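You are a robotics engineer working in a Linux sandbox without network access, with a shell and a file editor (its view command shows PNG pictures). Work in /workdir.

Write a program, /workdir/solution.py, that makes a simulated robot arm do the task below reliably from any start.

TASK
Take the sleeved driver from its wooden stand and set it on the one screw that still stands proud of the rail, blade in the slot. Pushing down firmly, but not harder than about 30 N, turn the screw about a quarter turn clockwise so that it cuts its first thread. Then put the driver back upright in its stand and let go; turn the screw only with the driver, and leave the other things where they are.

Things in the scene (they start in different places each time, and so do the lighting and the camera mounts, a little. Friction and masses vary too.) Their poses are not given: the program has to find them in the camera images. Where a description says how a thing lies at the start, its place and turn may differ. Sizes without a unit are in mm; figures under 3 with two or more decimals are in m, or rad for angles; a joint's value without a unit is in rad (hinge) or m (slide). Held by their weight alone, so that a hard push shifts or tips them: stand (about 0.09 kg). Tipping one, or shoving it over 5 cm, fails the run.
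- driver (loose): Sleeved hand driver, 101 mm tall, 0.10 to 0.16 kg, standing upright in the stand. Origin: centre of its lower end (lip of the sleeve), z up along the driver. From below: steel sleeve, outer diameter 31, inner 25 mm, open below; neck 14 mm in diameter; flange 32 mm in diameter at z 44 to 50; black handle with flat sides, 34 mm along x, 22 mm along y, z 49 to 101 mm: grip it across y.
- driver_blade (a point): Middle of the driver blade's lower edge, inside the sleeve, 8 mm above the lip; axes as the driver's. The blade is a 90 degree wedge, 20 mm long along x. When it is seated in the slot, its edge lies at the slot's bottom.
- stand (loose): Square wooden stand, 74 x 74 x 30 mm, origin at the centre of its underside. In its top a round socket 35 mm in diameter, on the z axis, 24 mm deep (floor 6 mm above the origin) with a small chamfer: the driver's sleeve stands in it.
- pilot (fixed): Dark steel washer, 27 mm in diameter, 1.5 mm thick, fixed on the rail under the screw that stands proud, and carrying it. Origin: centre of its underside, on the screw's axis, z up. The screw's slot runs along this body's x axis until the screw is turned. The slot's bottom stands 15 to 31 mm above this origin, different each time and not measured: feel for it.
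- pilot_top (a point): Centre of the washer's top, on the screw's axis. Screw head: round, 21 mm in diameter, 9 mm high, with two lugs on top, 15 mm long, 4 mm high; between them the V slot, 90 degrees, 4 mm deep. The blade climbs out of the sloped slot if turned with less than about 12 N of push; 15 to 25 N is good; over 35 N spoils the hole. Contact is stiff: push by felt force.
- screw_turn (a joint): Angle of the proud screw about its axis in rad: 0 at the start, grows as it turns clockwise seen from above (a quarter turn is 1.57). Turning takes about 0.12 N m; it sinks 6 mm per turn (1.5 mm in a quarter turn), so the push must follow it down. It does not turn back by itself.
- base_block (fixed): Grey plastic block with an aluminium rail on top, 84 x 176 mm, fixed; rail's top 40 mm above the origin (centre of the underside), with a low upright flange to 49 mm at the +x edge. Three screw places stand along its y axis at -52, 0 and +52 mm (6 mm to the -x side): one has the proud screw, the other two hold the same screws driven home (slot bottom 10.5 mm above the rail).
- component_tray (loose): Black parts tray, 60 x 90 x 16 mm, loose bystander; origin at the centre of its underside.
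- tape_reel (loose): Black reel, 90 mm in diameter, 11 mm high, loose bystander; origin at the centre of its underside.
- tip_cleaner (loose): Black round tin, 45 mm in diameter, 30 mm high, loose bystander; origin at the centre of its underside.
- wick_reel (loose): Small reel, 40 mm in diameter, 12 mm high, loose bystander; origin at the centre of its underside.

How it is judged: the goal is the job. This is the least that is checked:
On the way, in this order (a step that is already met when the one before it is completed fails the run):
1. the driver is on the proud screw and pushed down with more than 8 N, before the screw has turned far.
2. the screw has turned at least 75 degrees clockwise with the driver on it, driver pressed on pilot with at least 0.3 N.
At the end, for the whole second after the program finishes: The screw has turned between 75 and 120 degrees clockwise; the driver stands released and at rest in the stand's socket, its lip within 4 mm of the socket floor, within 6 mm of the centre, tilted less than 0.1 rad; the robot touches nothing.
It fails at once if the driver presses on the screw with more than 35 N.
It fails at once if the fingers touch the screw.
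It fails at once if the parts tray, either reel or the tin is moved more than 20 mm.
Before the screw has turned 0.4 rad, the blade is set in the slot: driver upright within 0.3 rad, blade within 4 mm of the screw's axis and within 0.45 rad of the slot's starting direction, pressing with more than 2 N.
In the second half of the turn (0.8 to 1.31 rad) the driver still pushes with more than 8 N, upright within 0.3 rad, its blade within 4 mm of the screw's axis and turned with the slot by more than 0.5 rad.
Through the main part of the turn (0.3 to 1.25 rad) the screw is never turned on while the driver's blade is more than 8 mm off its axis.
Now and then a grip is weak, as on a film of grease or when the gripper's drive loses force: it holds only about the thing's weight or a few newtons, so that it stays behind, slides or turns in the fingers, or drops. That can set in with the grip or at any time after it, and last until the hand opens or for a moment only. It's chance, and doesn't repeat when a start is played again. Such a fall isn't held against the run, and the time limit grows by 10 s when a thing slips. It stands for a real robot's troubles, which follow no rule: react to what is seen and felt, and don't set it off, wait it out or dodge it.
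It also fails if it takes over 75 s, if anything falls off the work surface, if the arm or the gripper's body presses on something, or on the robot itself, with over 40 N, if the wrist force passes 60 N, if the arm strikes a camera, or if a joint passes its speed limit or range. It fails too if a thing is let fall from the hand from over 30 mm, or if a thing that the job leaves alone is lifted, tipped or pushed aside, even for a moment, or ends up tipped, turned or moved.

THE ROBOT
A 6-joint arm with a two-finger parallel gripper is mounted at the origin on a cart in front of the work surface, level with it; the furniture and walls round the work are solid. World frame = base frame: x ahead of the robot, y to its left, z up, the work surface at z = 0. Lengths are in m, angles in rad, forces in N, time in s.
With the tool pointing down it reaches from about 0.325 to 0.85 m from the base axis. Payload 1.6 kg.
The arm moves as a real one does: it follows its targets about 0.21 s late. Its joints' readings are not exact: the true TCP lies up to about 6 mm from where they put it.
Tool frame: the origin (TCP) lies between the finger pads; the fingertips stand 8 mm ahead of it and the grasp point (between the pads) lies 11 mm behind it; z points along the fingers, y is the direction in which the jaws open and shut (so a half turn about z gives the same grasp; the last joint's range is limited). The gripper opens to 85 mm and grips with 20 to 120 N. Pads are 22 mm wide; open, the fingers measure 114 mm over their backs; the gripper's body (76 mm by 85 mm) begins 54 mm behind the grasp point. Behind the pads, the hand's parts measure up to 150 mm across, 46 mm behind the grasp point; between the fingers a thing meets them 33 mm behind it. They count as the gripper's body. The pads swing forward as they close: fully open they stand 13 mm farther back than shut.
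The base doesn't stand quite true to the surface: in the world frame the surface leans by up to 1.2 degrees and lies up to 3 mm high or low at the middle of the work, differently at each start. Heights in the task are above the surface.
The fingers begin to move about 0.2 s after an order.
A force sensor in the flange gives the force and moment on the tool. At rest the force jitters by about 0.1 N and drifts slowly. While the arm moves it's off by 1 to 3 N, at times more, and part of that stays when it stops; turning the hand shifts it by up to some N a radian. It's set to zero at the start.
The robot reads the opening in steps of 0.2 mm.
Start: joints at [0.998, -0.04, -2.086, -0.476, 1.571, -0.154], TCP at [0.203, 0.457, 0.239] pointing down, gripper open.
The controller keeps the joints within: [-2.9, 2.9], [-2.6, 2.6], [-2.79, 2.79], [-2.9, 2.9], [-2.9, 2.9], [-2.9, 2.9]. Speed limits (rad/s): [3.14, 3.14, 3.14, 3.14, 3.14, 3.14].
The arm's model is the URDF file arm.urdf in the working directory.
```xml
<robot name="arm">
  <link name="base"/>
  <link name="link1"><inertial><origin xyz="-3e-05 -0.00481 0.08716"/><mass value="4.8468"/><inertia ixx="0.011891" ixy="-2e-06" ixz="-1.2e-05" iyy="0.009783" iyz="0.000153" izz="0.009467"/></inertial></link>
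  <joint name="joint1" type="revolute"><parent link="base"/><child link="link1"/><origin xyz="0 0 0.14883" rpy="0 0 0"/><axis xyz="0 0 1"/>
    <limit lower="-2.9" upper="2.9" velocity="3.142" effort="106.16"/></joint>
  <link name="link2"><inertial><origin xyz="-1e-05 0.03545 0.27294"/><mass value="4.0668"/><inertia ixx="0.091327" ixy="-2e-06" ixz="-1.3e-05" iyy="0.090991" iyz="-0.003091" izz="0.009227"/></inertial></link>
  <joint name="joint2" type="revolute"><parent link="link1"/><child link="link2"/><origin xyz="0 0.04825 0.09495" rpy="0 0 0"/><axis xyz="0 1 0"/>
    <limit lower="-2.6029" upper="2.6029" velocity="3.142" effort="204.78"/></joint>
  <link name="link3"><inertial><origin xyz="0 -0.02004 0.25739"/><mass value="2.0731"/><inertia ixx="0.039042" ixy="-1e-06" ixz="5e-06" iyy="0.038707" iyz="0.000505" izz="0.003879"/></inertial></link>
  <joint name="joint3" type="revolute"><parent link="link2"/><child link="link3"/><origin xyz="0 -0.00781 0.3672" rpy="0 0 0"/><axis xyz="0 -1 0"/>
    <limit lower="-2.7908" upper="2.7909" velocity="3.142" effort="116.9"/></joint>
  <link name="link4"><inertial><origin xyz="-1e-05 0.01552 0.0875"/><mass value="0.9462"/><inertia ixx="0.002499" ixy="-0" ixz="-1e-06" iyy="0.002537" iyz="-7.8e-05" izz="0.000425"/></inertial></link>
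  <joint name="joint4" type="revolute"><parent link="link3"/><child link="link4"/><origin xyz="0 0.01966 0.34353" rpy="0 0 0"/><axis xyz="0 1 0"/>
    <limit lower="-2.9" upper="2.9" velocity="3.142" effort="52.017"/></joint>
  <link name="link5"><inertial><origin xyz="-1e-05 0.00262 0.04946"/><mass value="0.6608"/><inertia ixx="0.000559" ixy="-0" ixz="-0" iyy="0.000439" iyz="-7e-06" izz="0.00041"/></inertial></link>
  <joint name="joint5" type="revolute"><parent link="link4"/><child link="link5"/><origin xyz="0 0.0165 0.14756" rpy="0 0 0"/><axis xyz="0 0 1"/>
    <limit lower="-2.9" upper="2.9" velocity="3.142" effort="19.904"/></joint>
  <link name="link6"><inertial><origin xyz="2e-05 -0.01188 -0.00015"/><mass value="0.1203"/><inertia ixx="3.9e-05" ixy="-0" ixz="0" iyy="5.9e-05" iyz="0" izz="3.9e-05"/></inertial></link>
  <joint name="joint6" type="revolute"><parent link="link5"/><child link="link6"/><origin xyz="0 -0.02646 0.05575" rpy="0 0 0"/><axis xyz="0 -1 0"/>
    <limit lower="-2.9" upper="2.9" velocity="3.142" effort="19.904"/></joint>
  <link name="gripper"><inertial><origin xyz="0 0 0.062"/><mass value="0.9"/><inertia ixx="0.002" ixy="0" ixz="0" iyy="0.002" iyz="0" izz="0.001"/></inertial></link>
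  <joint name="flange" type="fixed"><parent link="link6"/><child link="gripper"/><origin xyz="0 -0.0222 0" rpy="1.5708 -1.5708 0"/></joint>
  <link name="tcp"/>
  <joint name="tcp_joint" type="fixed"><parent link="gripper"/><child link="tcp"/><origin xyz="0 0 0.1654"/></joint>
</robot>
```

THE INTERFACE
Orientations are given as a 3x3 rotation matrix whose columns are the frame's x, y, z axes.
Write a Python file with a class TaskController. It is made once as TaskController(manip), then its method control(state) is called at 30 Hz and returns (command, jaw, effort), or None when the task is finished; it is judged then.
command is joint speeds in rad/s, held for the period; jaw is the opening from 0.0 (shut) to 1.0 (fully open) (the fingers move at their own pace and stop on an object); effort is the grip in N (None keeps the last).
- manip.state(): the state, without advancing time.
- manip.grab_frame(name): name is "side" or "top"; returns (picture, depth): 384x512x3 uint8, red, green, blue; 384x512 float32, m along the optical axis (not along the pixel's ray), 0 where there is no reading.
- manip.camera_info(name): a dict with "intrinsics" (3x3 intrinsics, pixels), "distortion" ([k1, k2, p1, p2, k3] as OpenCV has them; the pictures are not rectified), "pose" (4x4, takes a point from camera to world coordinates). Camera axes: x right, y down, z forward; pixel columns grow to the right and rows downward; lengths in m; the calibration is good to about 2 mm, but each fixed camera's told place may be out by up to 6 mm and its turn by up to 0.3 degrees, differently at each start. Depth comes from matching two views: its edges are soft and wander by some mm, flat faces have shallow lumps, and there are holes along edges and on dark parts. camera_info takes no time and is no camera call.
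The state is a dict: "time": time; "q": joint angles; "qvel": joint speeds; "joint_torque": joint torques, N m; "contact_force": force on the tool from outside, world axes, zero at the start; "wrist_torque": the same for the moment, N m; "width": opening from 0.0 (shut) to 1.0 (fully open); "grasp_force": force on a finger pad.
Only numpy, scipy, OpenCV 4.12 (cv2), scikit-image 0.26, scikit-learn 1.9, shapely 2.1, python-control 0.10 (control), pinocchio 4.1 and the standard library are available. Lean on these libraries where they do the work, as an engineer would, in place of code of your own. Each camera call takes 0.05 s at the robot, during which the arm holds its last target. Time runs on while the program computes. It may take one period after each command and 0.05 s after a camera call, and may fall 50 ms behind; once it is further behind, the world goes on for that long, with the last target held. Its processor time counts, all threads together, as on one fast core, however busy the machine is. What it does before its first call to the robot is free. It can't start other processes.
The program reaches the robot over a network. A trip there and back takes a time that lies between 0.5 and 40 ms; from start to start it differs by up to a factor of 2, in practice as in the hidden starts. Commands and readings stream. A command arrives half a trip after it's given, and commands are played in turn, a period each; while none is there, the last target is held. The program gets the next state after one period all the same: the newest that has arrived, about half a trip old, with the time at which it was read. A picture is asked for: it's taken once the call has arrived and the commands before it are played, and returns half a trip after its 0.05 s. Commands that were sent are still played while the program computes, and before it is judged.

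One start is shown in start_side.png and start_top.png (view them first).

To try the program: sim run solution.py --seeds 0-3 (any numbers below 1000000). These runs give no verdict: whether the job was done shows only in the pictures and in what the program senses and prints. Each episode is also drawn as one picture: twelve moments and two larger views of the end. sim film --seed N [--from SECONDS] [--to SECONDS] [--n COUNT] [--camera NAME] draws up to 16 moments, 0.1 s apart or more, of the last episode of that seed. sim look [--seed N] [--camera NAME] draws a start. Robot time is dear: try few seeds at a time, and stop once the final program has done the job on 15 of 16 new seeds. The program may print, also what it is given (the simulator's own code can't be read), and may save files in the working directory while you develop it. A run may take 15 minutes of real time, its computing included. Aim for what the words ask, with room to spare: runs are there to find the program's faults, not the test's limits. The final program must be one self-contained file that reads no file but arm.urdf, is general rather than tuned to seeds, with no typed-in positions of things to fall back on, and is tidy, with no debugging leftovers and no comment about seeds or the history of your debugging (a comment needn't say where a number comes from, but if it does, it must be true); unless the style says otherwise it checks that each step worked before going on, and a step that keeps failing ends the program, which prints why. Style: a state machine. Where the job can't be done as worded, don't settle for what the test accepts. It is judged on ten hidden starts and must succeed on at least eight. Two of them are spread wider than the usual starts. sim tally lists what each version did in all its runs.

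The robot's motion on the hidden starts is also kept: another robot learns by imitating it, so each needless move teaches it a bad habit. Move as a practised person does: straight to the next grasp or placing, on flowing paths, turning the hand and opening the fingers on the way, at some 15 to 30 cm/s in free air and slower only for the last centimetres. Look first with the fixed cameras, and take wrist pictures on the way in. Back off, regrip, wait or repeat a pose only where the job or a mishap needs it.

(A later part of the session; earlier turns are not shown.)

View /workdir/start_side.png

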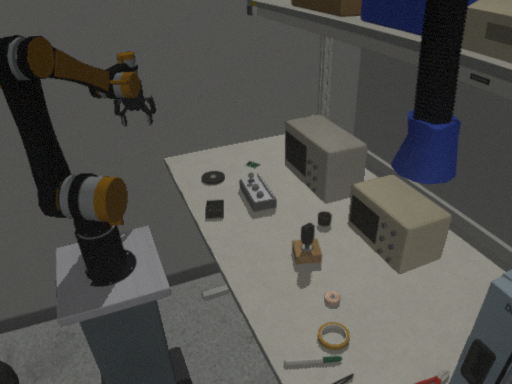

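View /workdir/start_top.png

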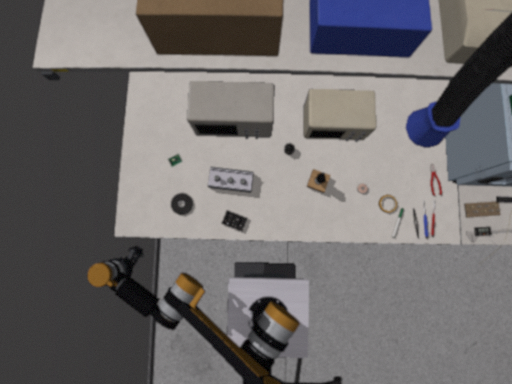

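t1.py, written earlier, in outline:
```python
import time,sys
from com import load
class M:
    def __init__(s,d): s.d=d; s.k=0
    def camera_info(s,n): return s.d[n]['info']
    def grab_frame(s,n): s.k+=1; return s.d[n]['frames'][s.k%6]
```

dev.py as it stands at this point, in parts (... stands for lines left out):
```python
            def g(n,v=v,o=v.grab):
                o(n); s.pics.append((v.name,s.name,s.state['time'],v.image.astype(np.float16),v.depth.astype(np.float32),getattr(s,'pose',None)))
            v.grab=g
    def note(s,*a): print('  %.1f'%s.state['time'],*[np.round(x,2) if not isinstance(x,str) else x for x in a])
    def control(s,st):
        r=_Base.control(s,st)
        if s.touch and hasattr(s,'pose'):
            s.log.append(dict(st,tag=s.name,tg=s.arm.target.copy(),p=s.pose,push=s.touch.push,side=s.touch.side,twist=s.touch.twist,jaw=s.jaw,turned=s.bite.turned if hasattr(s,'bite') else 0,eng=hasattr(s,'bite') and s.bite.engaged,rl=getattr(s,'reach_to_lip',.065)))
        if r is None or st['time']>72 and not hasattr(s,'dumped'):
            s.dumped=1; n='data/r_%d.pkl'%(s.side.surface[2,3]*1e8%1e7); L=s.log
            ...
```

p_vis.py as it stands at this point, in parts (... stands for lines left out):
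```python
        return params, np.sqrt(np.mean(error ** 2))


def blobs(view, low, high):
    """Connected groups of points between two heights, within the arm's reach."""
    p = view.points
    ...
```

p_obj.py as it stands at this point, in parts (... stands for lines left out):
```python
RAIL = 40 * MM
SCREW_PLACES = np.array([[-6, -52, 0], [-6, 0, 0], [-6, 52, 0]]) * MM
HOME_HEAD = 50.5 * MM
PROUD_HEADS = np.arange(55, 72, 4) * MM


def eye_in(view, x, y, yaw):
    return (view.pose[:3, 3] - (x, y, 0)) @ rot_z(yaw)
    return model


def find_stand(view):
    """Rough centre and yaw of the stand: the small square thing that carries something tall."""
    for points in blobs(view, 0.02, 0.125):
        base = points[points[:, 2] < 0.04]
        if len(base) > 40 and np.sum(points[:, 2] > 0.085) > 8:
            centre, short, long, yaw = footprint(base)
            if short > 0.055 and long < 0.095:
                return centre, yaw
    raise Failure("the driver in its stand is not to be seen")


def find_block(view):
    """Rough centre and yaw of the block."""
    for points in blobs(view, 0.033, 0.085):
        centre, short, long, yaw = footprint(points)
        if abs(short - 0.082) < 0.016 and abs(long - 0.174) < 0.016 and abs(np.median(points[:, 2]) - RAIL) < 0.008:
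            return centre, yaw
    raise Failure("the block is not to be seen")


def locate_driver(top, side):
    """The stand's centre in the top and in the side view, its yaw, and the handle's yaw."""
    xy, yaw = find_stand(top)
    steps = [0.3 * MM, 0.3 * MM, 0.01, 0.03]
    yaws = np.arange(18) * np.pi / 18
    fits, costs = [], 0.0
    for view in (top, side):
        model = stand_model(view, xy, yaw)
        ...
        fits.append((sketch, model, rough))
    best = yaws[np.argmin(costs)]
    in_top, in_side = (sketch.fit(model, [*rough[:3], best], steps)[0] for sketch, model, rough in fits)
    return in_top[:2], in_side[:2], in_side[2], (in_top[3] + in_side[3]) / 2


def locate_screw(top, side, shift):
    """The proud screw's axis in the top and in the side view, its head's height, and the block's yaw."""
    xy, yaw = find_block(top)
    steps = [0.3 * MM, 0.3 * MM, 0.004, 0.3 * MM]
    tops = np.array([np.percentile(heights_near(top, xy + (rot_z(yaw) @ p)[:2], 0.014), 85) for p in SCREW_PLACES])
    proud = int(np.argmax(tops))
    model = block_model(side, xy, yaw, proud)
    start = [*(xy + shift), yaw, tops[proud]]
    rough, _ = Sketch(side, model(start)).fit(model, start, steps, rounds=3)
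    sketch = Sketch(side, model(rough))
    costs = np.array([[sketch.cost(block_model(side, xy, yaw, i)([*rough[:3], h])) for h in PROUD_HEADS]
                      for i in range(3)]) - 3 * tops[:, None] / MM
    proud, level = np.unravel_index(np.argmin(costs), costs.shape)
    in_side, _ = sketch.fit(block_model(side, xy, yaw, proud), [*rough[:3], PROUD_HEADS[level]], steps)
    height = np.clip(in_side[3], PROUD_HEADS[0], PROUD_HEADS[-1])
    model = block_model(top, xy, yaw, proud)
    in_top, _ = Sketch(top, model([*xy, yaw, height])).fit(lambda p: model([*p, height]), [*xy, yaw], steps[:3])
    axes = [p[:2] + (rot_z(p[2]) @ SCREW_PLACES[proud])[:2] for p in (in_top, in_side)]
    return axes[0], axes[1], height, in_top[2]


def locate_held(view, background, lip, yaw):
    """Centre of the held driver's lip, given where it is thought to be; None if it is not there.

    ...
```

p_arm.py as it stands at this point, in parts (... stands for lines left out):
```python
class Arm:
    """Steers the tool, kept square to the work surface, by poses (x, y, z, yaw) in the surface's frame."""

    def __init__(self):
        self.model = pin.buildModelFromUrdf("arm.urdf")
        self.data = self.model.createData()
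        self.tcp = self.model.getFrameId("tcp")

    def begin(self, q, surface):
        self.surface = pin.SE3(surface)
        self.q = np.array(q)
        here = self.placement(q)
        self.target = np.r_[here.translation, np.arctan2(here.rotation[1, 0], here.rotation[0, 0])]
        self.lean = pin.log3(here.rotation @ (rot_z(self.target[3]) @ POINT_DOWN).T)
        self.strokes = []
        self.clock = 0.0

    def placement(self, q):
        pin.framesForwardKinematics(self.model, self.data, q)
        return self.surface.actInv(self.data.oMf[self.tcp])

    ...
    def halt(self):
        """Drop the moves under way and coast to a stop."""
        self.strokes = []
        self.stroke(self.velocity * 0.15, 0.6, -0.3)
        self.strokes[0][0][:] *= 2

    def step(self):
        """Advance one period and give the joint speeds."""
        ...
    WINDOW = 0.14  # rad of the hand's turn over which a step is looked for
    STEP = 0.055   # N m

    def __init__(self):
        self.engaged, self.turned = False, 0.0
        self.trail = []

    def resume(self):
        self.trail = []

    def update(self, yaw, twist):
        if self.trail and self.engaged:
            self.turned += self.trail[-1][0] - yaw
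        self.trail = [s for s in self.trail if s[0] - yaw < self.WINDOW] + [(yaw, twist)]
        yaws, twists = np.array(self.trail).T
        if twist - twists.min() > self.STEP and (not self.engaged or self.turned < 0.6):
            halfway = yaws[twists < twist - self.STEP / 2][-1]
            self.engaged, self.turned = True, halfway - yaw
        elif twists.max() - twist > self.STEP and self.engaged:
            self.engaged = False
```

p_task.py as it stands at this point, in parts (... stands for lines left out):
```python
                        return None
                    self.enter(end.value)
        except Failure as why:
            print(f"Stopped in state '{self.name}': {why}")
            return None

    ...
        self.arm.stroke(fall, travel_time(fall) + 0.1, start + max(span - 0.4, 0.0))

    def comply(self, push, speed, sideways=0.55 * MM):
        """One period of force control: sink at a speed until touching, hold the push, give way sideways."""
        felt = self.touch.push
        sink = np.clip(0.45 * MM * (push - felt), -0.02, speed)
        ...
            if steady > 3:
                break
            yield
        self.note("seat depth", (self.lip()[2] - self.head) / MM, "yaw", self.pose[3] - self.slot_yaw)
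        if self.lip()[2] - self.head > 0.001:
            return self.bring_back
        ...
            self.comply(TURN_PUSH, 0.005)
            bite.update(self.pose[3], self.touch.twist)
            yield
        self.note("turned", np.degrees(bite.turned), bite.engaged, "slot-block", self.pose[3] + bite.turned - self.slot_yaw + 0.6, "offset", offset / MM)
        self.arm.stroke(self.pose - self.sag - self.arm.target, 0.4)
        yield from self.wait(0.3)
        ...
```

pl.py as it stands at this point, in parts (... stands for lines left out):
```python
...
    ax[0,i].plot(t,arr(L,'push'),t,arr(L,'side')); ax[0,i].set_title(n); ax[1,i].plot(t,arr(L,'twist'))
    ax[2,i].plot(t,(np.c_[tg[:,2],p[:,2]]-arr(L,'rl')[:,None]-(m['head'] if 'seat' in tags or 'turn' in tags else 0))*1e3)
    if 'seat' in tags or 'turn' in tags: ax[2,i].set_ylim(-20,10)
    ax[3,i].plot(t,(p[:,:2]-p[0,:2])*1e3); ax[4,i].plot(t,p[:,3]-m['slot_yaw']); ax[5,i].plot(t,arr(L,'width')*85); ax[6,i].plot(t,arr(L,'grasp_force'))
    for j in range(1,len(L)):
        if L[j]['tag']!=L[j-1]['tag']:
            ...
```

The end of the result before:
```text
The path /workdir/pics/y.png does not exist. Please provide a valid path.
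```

```bash
cd /workdir; python3 - <<'E'
s=open('dev.py').read()
s=s.replace("np.round(x,2) if not isinstance(x,str) else x","np.round(np.asarray(x,float),2) if not isinstance(x,str) else x")
s=s.replace("        r=_Base.control(s,st)\n","        try: r=_Base.control(s,st)\n        except Exception:\n            import traceback; print('CRASH',traceback.format_exc()[-500:]); r=None\n")
open('dev.py','w').write(s)
E
python3 pl.py grip,carry 11; sim film --seed 11 --from 4.8 --to 7.8 --n 16; sim tally
```

View /workdir/pics/l.png

View /workdir/pics/film_39_11.png

```text
picture: /workdir/pics/part_0_11.png
version 1, cap.py: 16 runs, on seeds 0-15; peak wrist force 0 N, highest fall 0 mm, largest shift of a thing to be left alone 0 mm
version 2, exp.py: 3 runs, on seeds 0-2; peak wrist force 18 N, highest fall 0 mm, largest shift of a thing to be left alone 0 mm
version 3, exp.py: 8 runs, on seeds 0-7; peak wrist force 23 N, highest fall 0 mm, largest shift of a thing to be left alone 0 mm
version 4, exp.py: 12 runs, on seeds 0,3,6,8-16; peak wrist force 22 N, highest fall 0 mm, largest shift of a thing to be left alone 0 mm
The program as it stands hasn't run.
```

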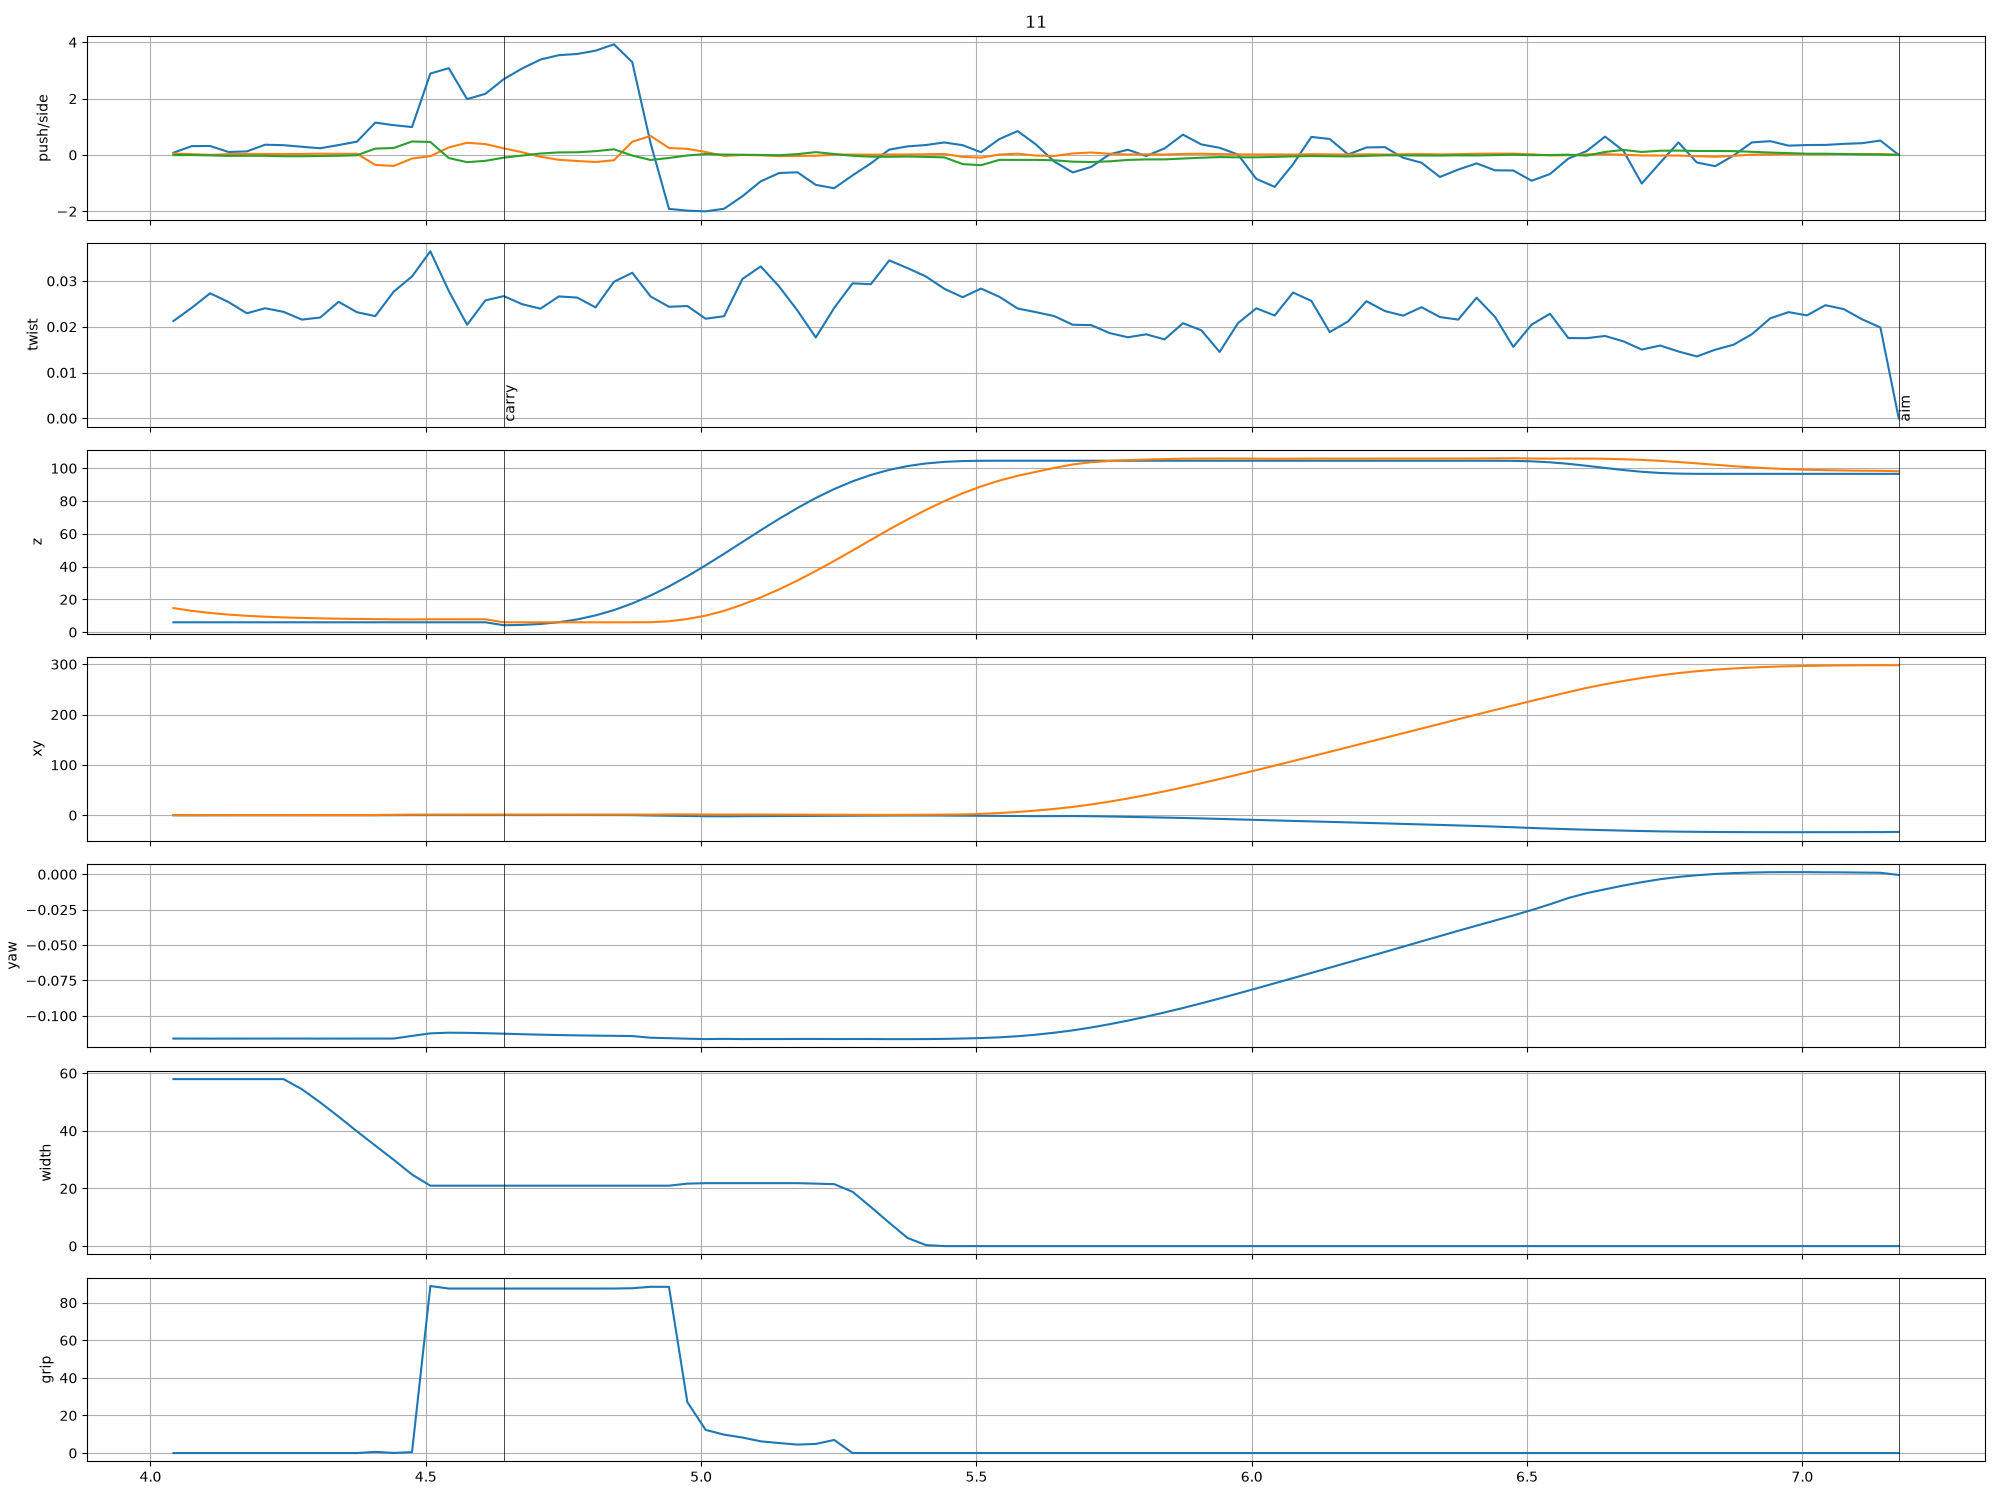

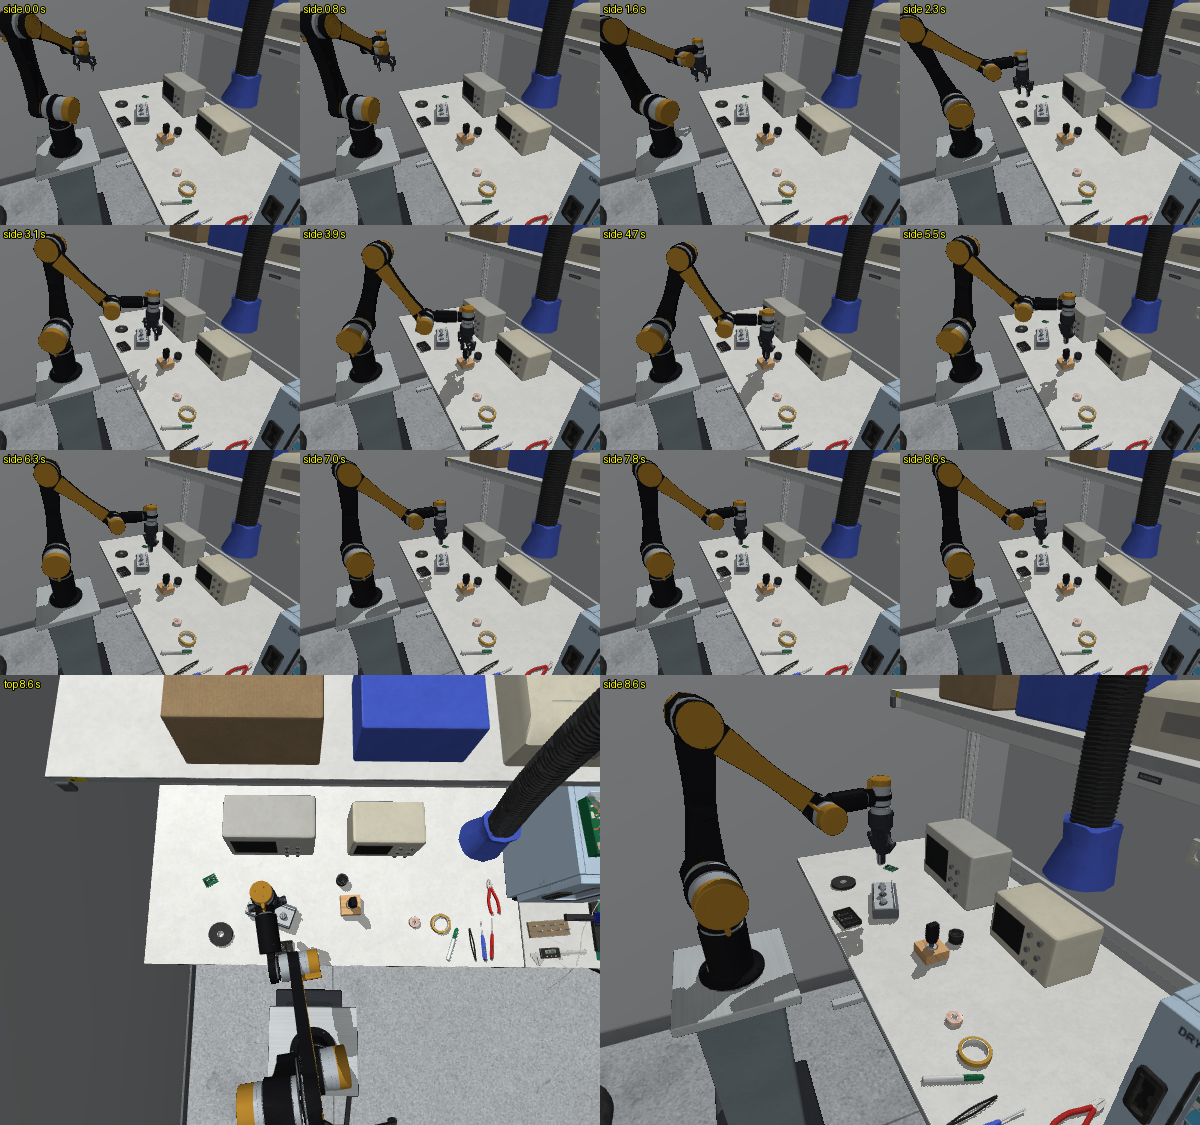

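```bash
cd /workdir; python3 - <<'E'
s=open('p_vis.py').read()
a=s.index('def blobs('); 
s=s[:a]+'''def blobs(view, low, high, where=True):
    """Connected groups of points between two heights, within the arm's reach."""
    p = view.points
    labels, _ = ndimage.label(within_reach(p) & (p[..., 2] > low) & (p[..., 2] < high) & where)
    groups = [p[box][labels[box] == i + 1] for i, box in enumerate(ndimage.find_objects(labels))]
    return [g for g in groups if len(g) >= 15]


def spread(points):
    """Centre, width, length and lengthwise direction of an evenly filled patch of points."""
    variances, axes = np.linalg.eigh(np.cov(points[:, :2].T))
    return points[:, :2].mean(0), *np.sqrt(12 * variances), np.arctan2(axes[1, 1], axes[0, 1])


def points_near(view, xy, radius, low, high):
    p = view.points
    return p[(np.hypot(p[..., 0] - xy[0], p[..., 1] - xy[1]) < radius) & (p[..., 2] > low) & (p[..., 2] < high)]

'''
open('p_vis.py','w').write(s)
s=open('p_obj.py').read()
a=s.index('def find_stand('); b=s.index('def locate_driver(')
s=s[:a]+'''def find_stand(view):
    """Rough centre and yaw of the stand, from the handle that towers over it."""
    for handle in blobs(view, 0.08, 0.125):
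        centre, _, length, _ = spread(handle)
        base = points_near(view, centre, 0.053, 0.022, 0.036)
        if length < 0.05 and len(base) > 80 and len(points_near(view, centre, 0.06, 0.125, 0.3)) < 5:
            corners = np.sum((base[:, 0] - centre[0] + 1j * (base[:, 1] - centre[1])) ** 4)
            return centre, np.angle(-corners) / 4
    raise Failure("the driver in its stand is not to be seen")


def find_block(view):
    """Rough centre and yaw of the block; its screws stand on the -x side of the middle."""
    for points in blobs(view, 0.035, 0.085):
        centre, width, length, direction = spread(points)
        if abs(width - 0.076) < 0.018 and abs(length - 0.17) < 0.025 and abs(np.median(points[:, 2]) - RAIL) < 0.008:
            options = [[*centre, direction + turn, HOME_HEAD] for turn in (-np.pi / 2, np.pi / 2)]
            models = [block_model(view, centre, p[2], None) for p in options]
            sketch = Sketch(view, models[0](options[0]))
            fits = [sketch.fit(model, p, BLOCK_STEPS, rounds=3) for model, p in zip(models, options)]
            best = min(fits, key=lambda fit: fit[1])[0]
            return best[:2], best[2]
    raise Failure("the block is not to be seen")


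'''+s[b:]
s=s.replace("    steps = [0.3 * MM, 0.3 * MM, 0.004, 0.3 * MM]\n","")
s=s.replace("PROUD_HEADS = np.arange(55, 72, 4) * MM\n","PROUD_HEADS = np.arange(55, 72, 4) * MM\nBLOCK_STEPS = [0.3 * MM, 0.3 * MM, 0.004, 0.3 * MM]\n")
s=s.replace("start, steps, rounds=3)","start, BLOCK_STEPS, rounds=3)").replace("PROUD_HEADS[level]], steps)","PROUD_HEADS[level]], BLOCK_STEPS)").replace("[*xy, yaw], steps[:3])","[*xy, yaw], BLOCK_STEPS[:3])")
s=s.replace("""    tops = np.array([np.percentile(heights_near(top, xy + (rot_z(yaw) @ p)[:2], 0.014), 85) for p in SCREW_PLACES])
""","""    patches = [points_near(top, xy + (rot_z(yaw) @ p)[:2], 0.014, 0.03, 0.09) for p in SCREW_PLACES]
    tops = np.array([np.percentile(patch[:, 2], 85) if len(patch) else HOME_HEAD for patch in patches])
""")
a=s.index('def locate_held(')
s=s[:a]+'''def sight_held(view, background, lip, yaw):
    """A point on the line of sight to the held driver's lip: the one straight below or beside the expected one."""
    background = background * np.median(view.image[::4, ::4].sum(2) / (background[::4, ::4].sum(2) + 1))
    ahead = lip - view.pose[:3, 3]
    across = np.array([-ahead[1], ahead[0], 0.0]) / np.hypot(*ahead[:2])
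    parts = [cylinder(15.5, 0, SLEEVE_TOP)] + DRIVER_UPPER[:3] + [
        np.vstack([octagon(15, 11, 2, 50), octagon(17, 16, 3, 62), octagon(17, 16, 3, 130)])]

    def point(p):
        return lip + p[0] * across + (0, 0, p[1])

    def model(p):
        x, y, z = point(p)
        return placed(parts, x, y, yaw, z)

    wide = Sketch(view, [cylinder(15.5, -40, 44) + lip], 5, background)
    best = min(([a, z] for a in np.arange(-12, 13, 6) * MM for z in np.arange(-40, 16, 5) * MM),
               key=lambda p: wide.cost(model(p)))
    close = Sketch(view, [cylinder(15.5, 0, 44) + point(best)], 3, background)
    return point(close.fit(model, best, [0.3 * MM] * 2)[0])


def on_sight_line(view, point, z):
    eye = view.pose[:3, 3]
    return eye + (point - eye) * (z - eye[2]) / (point[2] - eye[2])


def locate_held(view, background, lip, yaw):
    """Centre of the held driver's lip, given where it is thought to be.

    The outline fixes the line of sight. Along that line the depth reading and the expected
    height count equally, unless they disagree so much that the driver must have slid.
    """
    seen, eye = sight_held(view, background, lip, yaw), view.pose[:3, 3]
    facing = np.arctan2(eye[1] - seen[1], eye[0] - seen[0])
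    face = seen + np.array([[15.5 * np.cos(facing + a), 15.5 * np.sin(facing + a), z]
                            for a in np.linspace(-0.4, 0.4, 5) for z in range(6, 23, 3)]) * MM
    columns, rows = np.round(view.project(face)).astype(int).T
    ratios = view.depth[rows, columns] / ((face - eye) @ view.pose[:3, 2])
    ratios = ratios[np.abs(ratios - 1) < 0.025]
    if len(ratios) < 8:
        return seen
    by_depth = eye + (seen - eye) * np.median(ratios)
    if abs(by_depth[2] - lip[2]) > 5 * MM:
        return by_depth
    return on_sight_line(view, seen, (by_depth[2] + lip[2]) / 2)


def stands_at(view, xy, lip_height):
    """Whether the driver's handle rises over this place."""
    return len(points_near(view, xy, 0.027, lip_height + 0.05, lip_height + 0.085)) > 25

'''
open('p_obj.py','w').write(s)

s=open('p_arm.py').read()
s=s.replace("""        self.stroke(self.velocity * 0.15, 0.6, -0.3)
        self.strokes[0][0][:] *= 2
""","""        self.stroke(self.velocity * 0.2, 0.4, -0.2)
""").replace("        self.clock = 0.0\n","        self.clock, self.velocity = 0.0, np.zeros(4)\n")
s=s[:s.index("    def __init__(self):\n        self.engaged")]+'''    def __init__(self):
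        self.engaged, self.turned = False, 0.0
        self.trail = []

    def update(self, yaw, twist):
        if self.engaged:
            self.turned += self.trail[-1][0] - yaw
        self.trail = [s for s in self.trail if s[0] - yaw < self.WINDOW] + [(yaw, twist)]
        yaws, twists = np.array(self.trail).T
        if twist - twists.min() > self.STEP and self.turned < 0.6:
            halfway = yaws[twists < twist - self.STEP / 2][-1]
            self.engaged, self.turned = True, halfway - yaw
        elif twists.max() - twist > 1.3 * self.STEP:
            self.engaged = False

'''
open('p_arm.py','w').write(s)
E
cat > p_task.py <<'E'

# ---------------------------------------------------------------- the task

GRIP_FORCE = 90.0
JAW_OPEN, JAW_AJAR = 58 / 85, 32 / 85
TCP_ON_DRIVER = 65 * MM       # height of the TCP above the lip
LIP_SEATED = -7 * MM          # height of the lip over the screw head's top, blade in the slot
PITCH = 6 * MM / (2 * np.pi)  # per rad
SEAT_PUSH, TURN_PUSH = 9.0, 19.0
TURN_RATE = 0.7
TURN_ANGLE = np.radians(93)
LEAD = 0.6                    # rad; the blade comes down this far before the rail's cross direction
MOST_VISITS = 5


class GripLost(Exception):
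    """The fingers have closed on nothing."""


def dead_band(vector, width):
    return vector * max(0.0, 1 - width / (np.linalg.norm(vector) + 1e-9))


def upward(distance):
    return np.array([0.0, 0.0, distance, 0.0])


class TaskController:
    """A state machine. Each state is a generator that yields once a period and returns the next state.

    look > reach > grip > carry > aim > seat > turn > bring_back > insert > release > leave
    After a mishap: set_back, feel_about, reset_blade, regrip, realign, recover
    """

    def __init__(self, manip):
        self.manip = manip
        self.arm = Arm()
        self.top, self.side = View(manip, "top"), View(manip, "side")
        self.touch = None
        self.jaw = 1.0
        self.holding = self.on_screw = self.slipped = False
        self.turned = 0.0
        self.visits = Counter()
        self.enter(self.look)

    def enter(self, state):
        self.name = state.__name__
        self.visits[self.name] += 1
        if self.visits[self.name] > MOST_VISITS:
            raise Failure("this step keeps failing")
        self.running = state()

    def control(self, state):
        self.sense(state)
        try:
            if self.holding and self.opening < 15 * MM:
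                self.holding = False
                self.enter(self.recover)
            while True:
                try:
                    next(self.running)
                    return self.arm.step(), self.jaw, GRIP_FORCE
                except StopIteration as end:
                    if end.value is None:
                        return None
                    self.enter(end.value)
        except Failure as why:
            print(f"Stopped in state '{self.name}': {why}")
            return None

    # ---- what is felt

    def sense(self, state):
        self.state = state
        self.opening = state["width"] * 85 * MM
        if self.touch:
            self.pose = self.arm.measure(state["q"])
            self.touch.update(state, self.pose[3])

    def lip(self):
        return self.pose[:3] - (0, 0, self.tcp_height)

    def depth(self):
        """Height of the lip over the proud screw's head."""
        return self.lip()[2] - self.head + PITCH * self.turned

    def grip_is_firm(self):
        return self.state["grasp_force"] > 0.4 * GRIP_FORCE and 19 * MM < self.opening < 23.5 * MM

    def slips_on_screw(self):
        return not self.grip_is_firm() or self.depth() < LIP_SEATED - 9 * MM

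    def screw_is_turned(self):
        return self.turned > TURN_ANGLE - 0.15

    # ---- building blocks of the states

    def wait(self, seconds):
        for _ in range(round(seconds / DT)):
            yield

    def finish_moves(self, then=0.0):
        while self.arm.strokes:
            if self.pose[2] > 0.135:
                self.touch.learn()
            yield
        yield from self.wait(then)

    def fly(self, pose, height):
        """Start one flowing move: to a height, across, and down to the pose."""
        here = self.arm.goal()
        rise, fall = upward(height - here[2]), upward(pose[2] - height)
        across = pose - here - rise - fall
        span, start = travel_time(across), 0.0
        if rise[2] > 0:
            start = 0.6 * travel_time(rise)
            self.arm.stroke(rise, travel_time(rise))
        else:
            self.arm.stroke(rise, 0.9 * span)
        self.arm.stroke(across, span, start)
        self.arm.stroke(fall, travel_time(fall) + 0.1, start + max(span - 0.4, 0.0))

    def comply(self, push, speed):
        """One period of force control: sink at a speed until touching, hold the push, give way sideways."""
        sink = speed if self.touch.push < 1.5 else np.clip(0.45 * MM * (push - self.touch.push), -0.02, speed)
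        give = np.clip(0.55 * MM * dead_band(self.touch.side, 0.3), -0.01, 0.01)
        self.arm.target[:3] += np.r_[give, -sink] * DT
        return give

    def ease_off(self):
        """Take the load off the arm without moving the hand, and note where the driver rests."""
        self.rest = self.pose - self.sag
        self.arm.stroke(self.rest - self.arm.goal(), 0.4)
        self.rest_lip = self.head + LIP_SEATED - PITCH * self.turned
        self.rest[2] = self.rest_lip + TCP_ON_DRIVER - self.sag[2]
        yield from self.wait(0.3)

    # ---- the states

    def look(self):
        for view in (self.top, self.side):
            view.grab(3)
            view.level()
        self.background = self.side.image
        stand_top, self.stand_seen, handle_yaw = locate_driver(self.top, self.side)
        screw_top, self.screw_seen, self.head, block_yaw = locate_screw(self.top, self.side,
                                                                        self.stand_seen - stand_top)
        surface = (self.top.surface + self.side.surface) / 2
        surface[:3, :3] = frame_on(surface[:3, 2])
        self.arm.begin(self.state["q"], surface)
        self.touch = Touch(surface)
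        self.sense(self.state)
        self.screw = (screw_top + self.screw_seen) / 2
        self.blade_yaw = wrap_half(block_yaw) + LEAD
        self.home = np.r_[(stand_top + self.stand_seen) / 2, SOCKET_FLOOR + TCP_ON_DRIVER,
                          0.2 + wrap_half(handle_yaw - 0.2)]
        self.rest, self.rest_lip = self.home, SOCKET_FLOOR
        yield
        return self.reach

    def reach(self):
        self.jaw = JAW_OPEN
        self.fly(self.rest, self.rest[2] + 0.07)
        yield from self.finish_moves()
        return self.grip

    def grip(self):
        self.jaw = 0.0
        firm = 0
        for _ in range(round(1.2 / DT)):
            yield
            firm = firm + 1 if self.grip_is_firm() else 0
            if firm == 3:
                break
        else:
            if self.opening > 30 * MM and not self.on_screw:
                self.home[3] = 0.2 + wrap_half(self.home[3] + np.pi / 2 - 0.2)
            return self.regrip
        self.holding, self.slipped = True, False
        self.tcp_height = self.pose[2] - self.rest_lip
        if self.screw_is_turned():
            return self.bring_back
        return self.seat if self.on_screw else self.carry

    def carry(self):
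        hover = self.head + 0.03 + self.tcp_height
        self.fly(np.r_[self.screw, hover, self.blade_yaw], hover + 0.008)
        for _ in self.finish_moves(0.3):
            if not self.grip_is_firm() and np.linalg.norm((self.arm.target - self.home)[:2]) < 0.02:
                return self.set_back
            yield
        return self.aim

    def aim(self):
        self.touch.tare()
        self.side.grab(2)
        self.without_driver = self.side.image
        self.pose = self.arm.measure(self.manip.state()["q"])
        self.sag = self.pose - self.arm.target
        expected = self.lip() + np.r_[self.screw_seen - self.screw, 0]
        seen = locate_held(self.side, self.background, expected, self.pose[3])
        self.note("held", (seen - expected) / MM)
        if np.linalg.norm((seen - expected)[:2]) > 0.025:
            return self.bring_back
        if abs(seen[2] - expected[2]) > 5 * MM:
            self.tcp_height = self.pose[2] - seen[2]
        self.arm.stroke(np.r_[self.screw_seen - seen[:2], self.head + 0.008 - seen[2], 0], 0.6)
        yield from self.wait(0.45)
        return self.seat

    def seat(self):
        """Slip the sleeve over the head; a blade that lands on the slot's far slope is let down it."""
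        calm = 0
        for _ in range(round(8 / DT)):
            self.comply(SEAT_PUSH, 0.009)
            self.arm.target[3] += np.clip(10 * (self.touch.twist - 0.02), 0.0, 0.3) * DT * (self.touch.push > 3)
            yield
            if self.depth() < -4 * MM and self.slips_on_screw():
                yield from self.ease_off()
                self.on_screw = True
                return self.regrip
            settled = np.linalg.norm(self.touch.side) < 2.5 and self.touch.twist < 0.025
            calm = calm + 1 if settled and self.touch.push > 0.7 * SEAT_PUSH else 0
            if calm == 4:
                break
        self.note("seat depth", self.depth() / MM, "yaw", self.pose[3] - self.blade_yaw)
        if self.depth() > 2 * MM:
            return self.feel_about
        self.on_screw = True
        return self.turn

    def turn(self):
        """Push and turn clockwise: the blade drops into the slot, and the quarter turn counts from its bite."""
        bite = self.bite = Bite()
        rate = off_axis = 0.0
        heights, stopping = [], 0
        for _ in range(round(14 / DT)):
            bite.update(self.pose[3], self.touch.twist)
            heights = heights + [self.pose[2]] if bite.turned > 0.1 else []
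            left = TURN_ANGLE - self.turned - bite.turned - (self.pose[3] - self.arm.target[3]) * bite.engaged
            stopping += left < 0.01
            climbed_out = bite.turned > 0.3 and not bite.engaged
            if stopping > 5 or climbed_out or self.slips_on_screw() or self.arm.q[5] > 2.75:
                break
            allowed = min(TURN_RATE * np.clip((self.touch.push - 11) / 5, 0, 1), 2 * np.sqrt(max(left, 0)))
            rate = 0.0 if stopping else rate + np.clip(allowed - rate, -3 * DT, 1.5 * DT)
            give = self.comply(TURN_PUSH, 0.006)
            # The driver may sit off the hand's axis; the sideways giving way tells by how much.
            tool_y = rot_z(self.arm.target[3])[:2, 1]
            off_axis += 0.7 * DT * (give @ tool_y) * rate / TURN_RATE ** 2
            self.arm.target += np.r_[off_axis * tool_y, -PITCH * bite.engaged, -1.0] * rate * DT
            yield
        sank = max(heights) - min(heights) if heights else 0.0
        self.note("turned", np.degrees(bite.turned), bite.engaged, "slot-block", self.pose[3] + bite.turned - self.blade_yaw + LEAD, "offset", off_axis / MM, "sank", sank / MM)
        slipping = self.slips_on_screw()
        if sank > 0.3 * PITCH * bite.turned:
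            self.turned += bite.turned
        yield from self.ease_off()
        if slipping:
            return self.regrip
        return self.bring_back if self.screw_is_turned() else self.reset_blade

    def bring_back(self):
        clear = STAND_TOP + 0.008 + self.tcp_height
        self.fly(np.r_[self.home[:2], clear, self.home[3]], self.head + 0.052 + self.tcp_height)
        for _ in self.finish_moves(0.1):
            if not self.slipped and not self.grip_is_firm():
                self.slipped = True
                self.arm.stroke(upward(0.025), 0.6)
            yield
        self.on_screw = False
        self.rest, self.rest_lip = self.home, SOCKET_FLOOR
        return self.insert

    def insert(self):
        self.touch.tare()
        yield from self.lower_into_stand()
        self.note("inserted", self.lip()[2] / MM)
        return self.release if self.lip()[2] < SOCKET_FLOOR + 0.008 else self.realign

    def lower_into_stand(self):
        blocked = 0
        while blocked < 1.5 / DT and self.lip()[2] > SOCKET_FLOOR - 0.01:
            deep = self.lip()[2] < SOCKET_FLOOR + 0.007
            self.comply(4.5, 0.007 if deep else 0.016)
            yield
            blocked += self.touch.push > 2.5
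            if deep and self.touch.push > 3:
                break

    def release(self):
        self.holding = False
        self.jaw = JAW_OPEN
        self.arm.stroke(upward(0.002), 0.3)
        for _ in self.wait(1.5):
            yield
            if self.opening > 0.04:
                return self.leave if self.screw_is_turned() else self.regrip
        raise Failure("the fingers do not open")

    def leave(self):
        self.arm.stroke(upward(self.home[2] + 0.075 - self.arm.goal()[2]), 0.8)
        yield from self.finish_moves(0.2)
        self.side.grab(2)
        if not stands_at(self.side, self.stand_seen, SOCKET_FLOOR):
            return self.recover
        print(f"Done: screw turned by about {np.degrees(self.turned):.0f} degrees, driver back in its stand.")
        return None

    # ---- the states after a mishap

    def set_back(self):
        """The grip gave way while lifting: stop, and let the driver back into the socket."""
        self.arm.halt()
        yield from self.finish_moves(0.4)
        self.arm.stroke((self.home - self.arm.goal()) * (1, 1, 0, 1), 0.4)
        self.touch.tare()
        yield from self.lower_into_stand()
        return self.release

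    def regrip(self):
        """The driver stands by itself: open the fingers and take it afresh."""
        self.holding = False
        self.jaw = JAW_AJAR if self.on_screw and self.visits["regrip"] == 1 else JAW_OPEN
        yield from self.wait(0.4)
        change = self.rest - self.arm.goal()
        self.arm.stroke(change, travel_time(change))
        yield from self.finish_moves()
        return self.grip

    def feel_about(self):
        """The lip has landed on top of the screw: slide it in a widening spiral until it drops."""
        start, angle = self.depth(), 0.0
        while angle < 4.5 * np.pi and self.depth() > start - 2.5 * MM:
            radius = (1.0 + 0.55 * angle) * MM
            self.arm.target[:2] += 0.01 * DT * np.array([-np.sin(angle), np.cos(angle)])
            angle += 0.01 * DT / radius
            self.comply(5.0, 0.005)
            yield
        return self.seat

    def reset_blade(self):
        """The blade has left the slot or the wrist has run out of travel: lift the blade and turn it back."""
        back = np.pi + 0.3 if self.arm.q[5] + TURN_ANGLE - self.turned > 3.1 else 0.6
        self.arm.stroke(upward(0.022), 0.7)
        self.arm.stroke([0, 0, 0, back], travel_time(np.array([0, 0, 0, back])), 0.5)
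        yield from self.finish_moves()
        self.arm.stroke(upward(0.015), 0.5)
        yield from self.finish_moves(0.3)
        self.on_screw = False
        return self.aim

    def realign(self):
        """The driver stopped too high: it has either slid in the fingers or landed beside the socket."""
        self.side.grab(2)
        seen = sight_held(self.side, self.without_driver, np.r_[self.stand_seen, STAND_TOP], self.pose[3])
        self.note("realign", (seen - np.r_[self.stand_seen, 0]) / MM)
        if seen[2] < SOCKET_FLOOR + 0.009:
            return self.release
        self.tcp_height = self.pose[2] - STAND_TOP
        self.home[:2] = self.arm.target[:2] + self.stand_seen - on_sight_line(self.side, seen, STAND_TOP)[:2]
        self.arm.stroke(upward(0.008), 0.4)
        self.arm.stroke((self.home - self.arm.goal()) * (1, 1, 0, 0), 0.5, 0.3)
        yield from self.finish_moves(0.3)
        return self.insert

    def recover(self):
        """The driver is out of the hand: see whether it stayed where it last stood."""
        self.arm.halt()
        self.jaw = JAW_OPEN
        self.arm.stroke(upward(max(self.rest[2] + 0.07 - self.arm.goal()[2], 0.0)), 0.5)
        yield from self.finish_moves(0.2)
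        self.side.grab(2)
        if stands_at(self.side, self.screw_seen if self.on_screw else self.stand_seen, self.rest_lip):
            return self.reach
        raise Failure("the driver has fallen over")
E
sed -i 's/^class GripLost.*//; s/^    """The fingers have closed on nothing."""//' p_task.py
python3 - <<'E'
import re
s=open('/workdir/p_task.py').read(); s=re.sub(r'\n{4,}','\n\n\n',s); open('/workdir/p_task.py','w').write(s)
s=open('/workdir/p_obj.py').read(); s=s.replace("return in_top[:2], in_side[:2], in_side[2], (","return in_top[:2], in_side[:2], (").replace("in the side view, its yaw, and","in the side view, and"); open('/workdir/p_obj.py','w').write(s)
E
sed -i "s/'reach_to_lip'/'tcp_height'/" dev.py; sed -i "s/m\['slot_yaw'\]/m['blade_yaw']/" pl.py
cat > t2.py <<'E'
from t1 import *
exec(open('p_arm.py').read())
for s in range(16):
    m=M(load(s)); top,side=View(m,'top'),View(m,'side'); t=time.process_time()
    for v in(top,side): v.grab(3); v.level()
    a,b,hy=locate_driver(top,side); A,B,h,by=locate_screw(top,side,b-a)
    print(s,a*1e3,(b-a)*1e3,round(np.degrees(wrap_half(hy))),A*1e3,(B-A)*1e3,round(h*1e3,1),round(np.degrees(by),1),stands_at(side,b,.006),stands_at(side,B,h-.007),round(time.process_time()-t,2))
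np.set_printoptions(precision=2)
a=Arm(); a.begin(np.array([0.998,-0.04,-2.086,-0.476,1.571,-0.154]),np.eye(4)); a.lean*=0; q=a.q
for x in np.arange(.42,.24,-.03):
    for _ in range(5): q=a.solve(np.array([x,0,.14,0]),q)
    print(round(x,2),q)
E
OMP_NUM_THREADS=1 python3 t2.py
```

```text
0 [ 442.5 -207.2] [-4.8  0.1] -18 [499.8 169.7] [-5.9  1.3] 64.6 -19.6 True False 1.18
1 [ 556.3 -279.2] [  8.3 -13.1] 19 [590.7  86.1] [ 8.8 -9.3] 56.0 17.9 True False 1.07
2 [ 526.4 -329.4] [-2.   3.3] 41 [510.  -23.5] [-3.   1.6] 66.8 -16.4 True False 1.48
3 [ 459.2 -171.6] [3.1 5.7] 45 [408.2 112.6] [5.2 7.8] 63.8 3.2 True False 1.25
4 [ 492.9 -140. ] [ 5.3 -3.3] 40 [573.2 195.3] [ 2.7 -0.6] 70.6 -17.2 True False 1.24
5 [ 549.9 -334.6] [-0.  -2.9] 21 [565.9 137.5] [-1.1  1.1] 61.5 -8.8 True False 1.37
6 [ 510.  -172.6] [4.3 6.4] -14 [469.6 110.5] [5.8 7.6] 56.4 -5.0 True False 1.15
7 [ 599.4 -254.2] [-3.1  2.2] 20 [544.9 110.9] [-3.9  5.7] 64.7 -10.9 True False 1.27
8 [ 528.5 -270.4] [ 2.1 -6.9] -27 [517.6  60.3] [ 2.2 -6. ] 64.6 11.5 True False 1.28
9 [ 533.8 -260. ] [-9.5  4.4] 54 [582.   87.4] [-11.7   4.2] 66.8 11.1 True False 1.35
10 [ 547.9 -220.5] [-1.7  1.8] -10 [527.3  68.7] [-1.7  4.4] 56.2 -14.2 True False 1.31
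11 [ 516.6 -138.1] [ 6.4 -3.5] 9 [485.  159.5] [ 4.6 -4.9] 70.6 -19.1 True False 1.5
12 [ 551.5 -249.1] [-4.2  1.1] 54 [566.6 178. ] [-7.7  1.8] 70.5 -13.1 True False 1.29
13 [ 591.5 -240.5] [-5.5 -1.7] 24 [633.9 220. ] [-5.   1.2] 67.7 -9.8 True False 1.14
14 [ 550.4 -180. ] [-0.9 -8. ] 7 [617.4 100.8] [-0.8 -5.2] 69.7 14.7 True False 1.24
15 [ 647.5 -260.4] [-1.8 -5.3] 6 [630.  185.9] [-1.2 -4. ] 63.1 -18.3 True False 1.26
0.42 [ -0.18 -10.34  -3.82   8.09   1.57  -0.18]
0.39 [ -0.2  -10.38  -3.74   8.22   1.57  -0.2 ]
0.36 [ -0.21 -10.45  -3.66   8.36   1.57  -0.21]
0.33 [ -0.23 -10.55  -3.59   8.52   1.57  -0.23]
0.3 [ -0.26 -10.69  -3.53   8.73   1.57  -0.26]
0.27 [ -0.29 -10.89  -3.48   8.98   1.57  -0.29]
```

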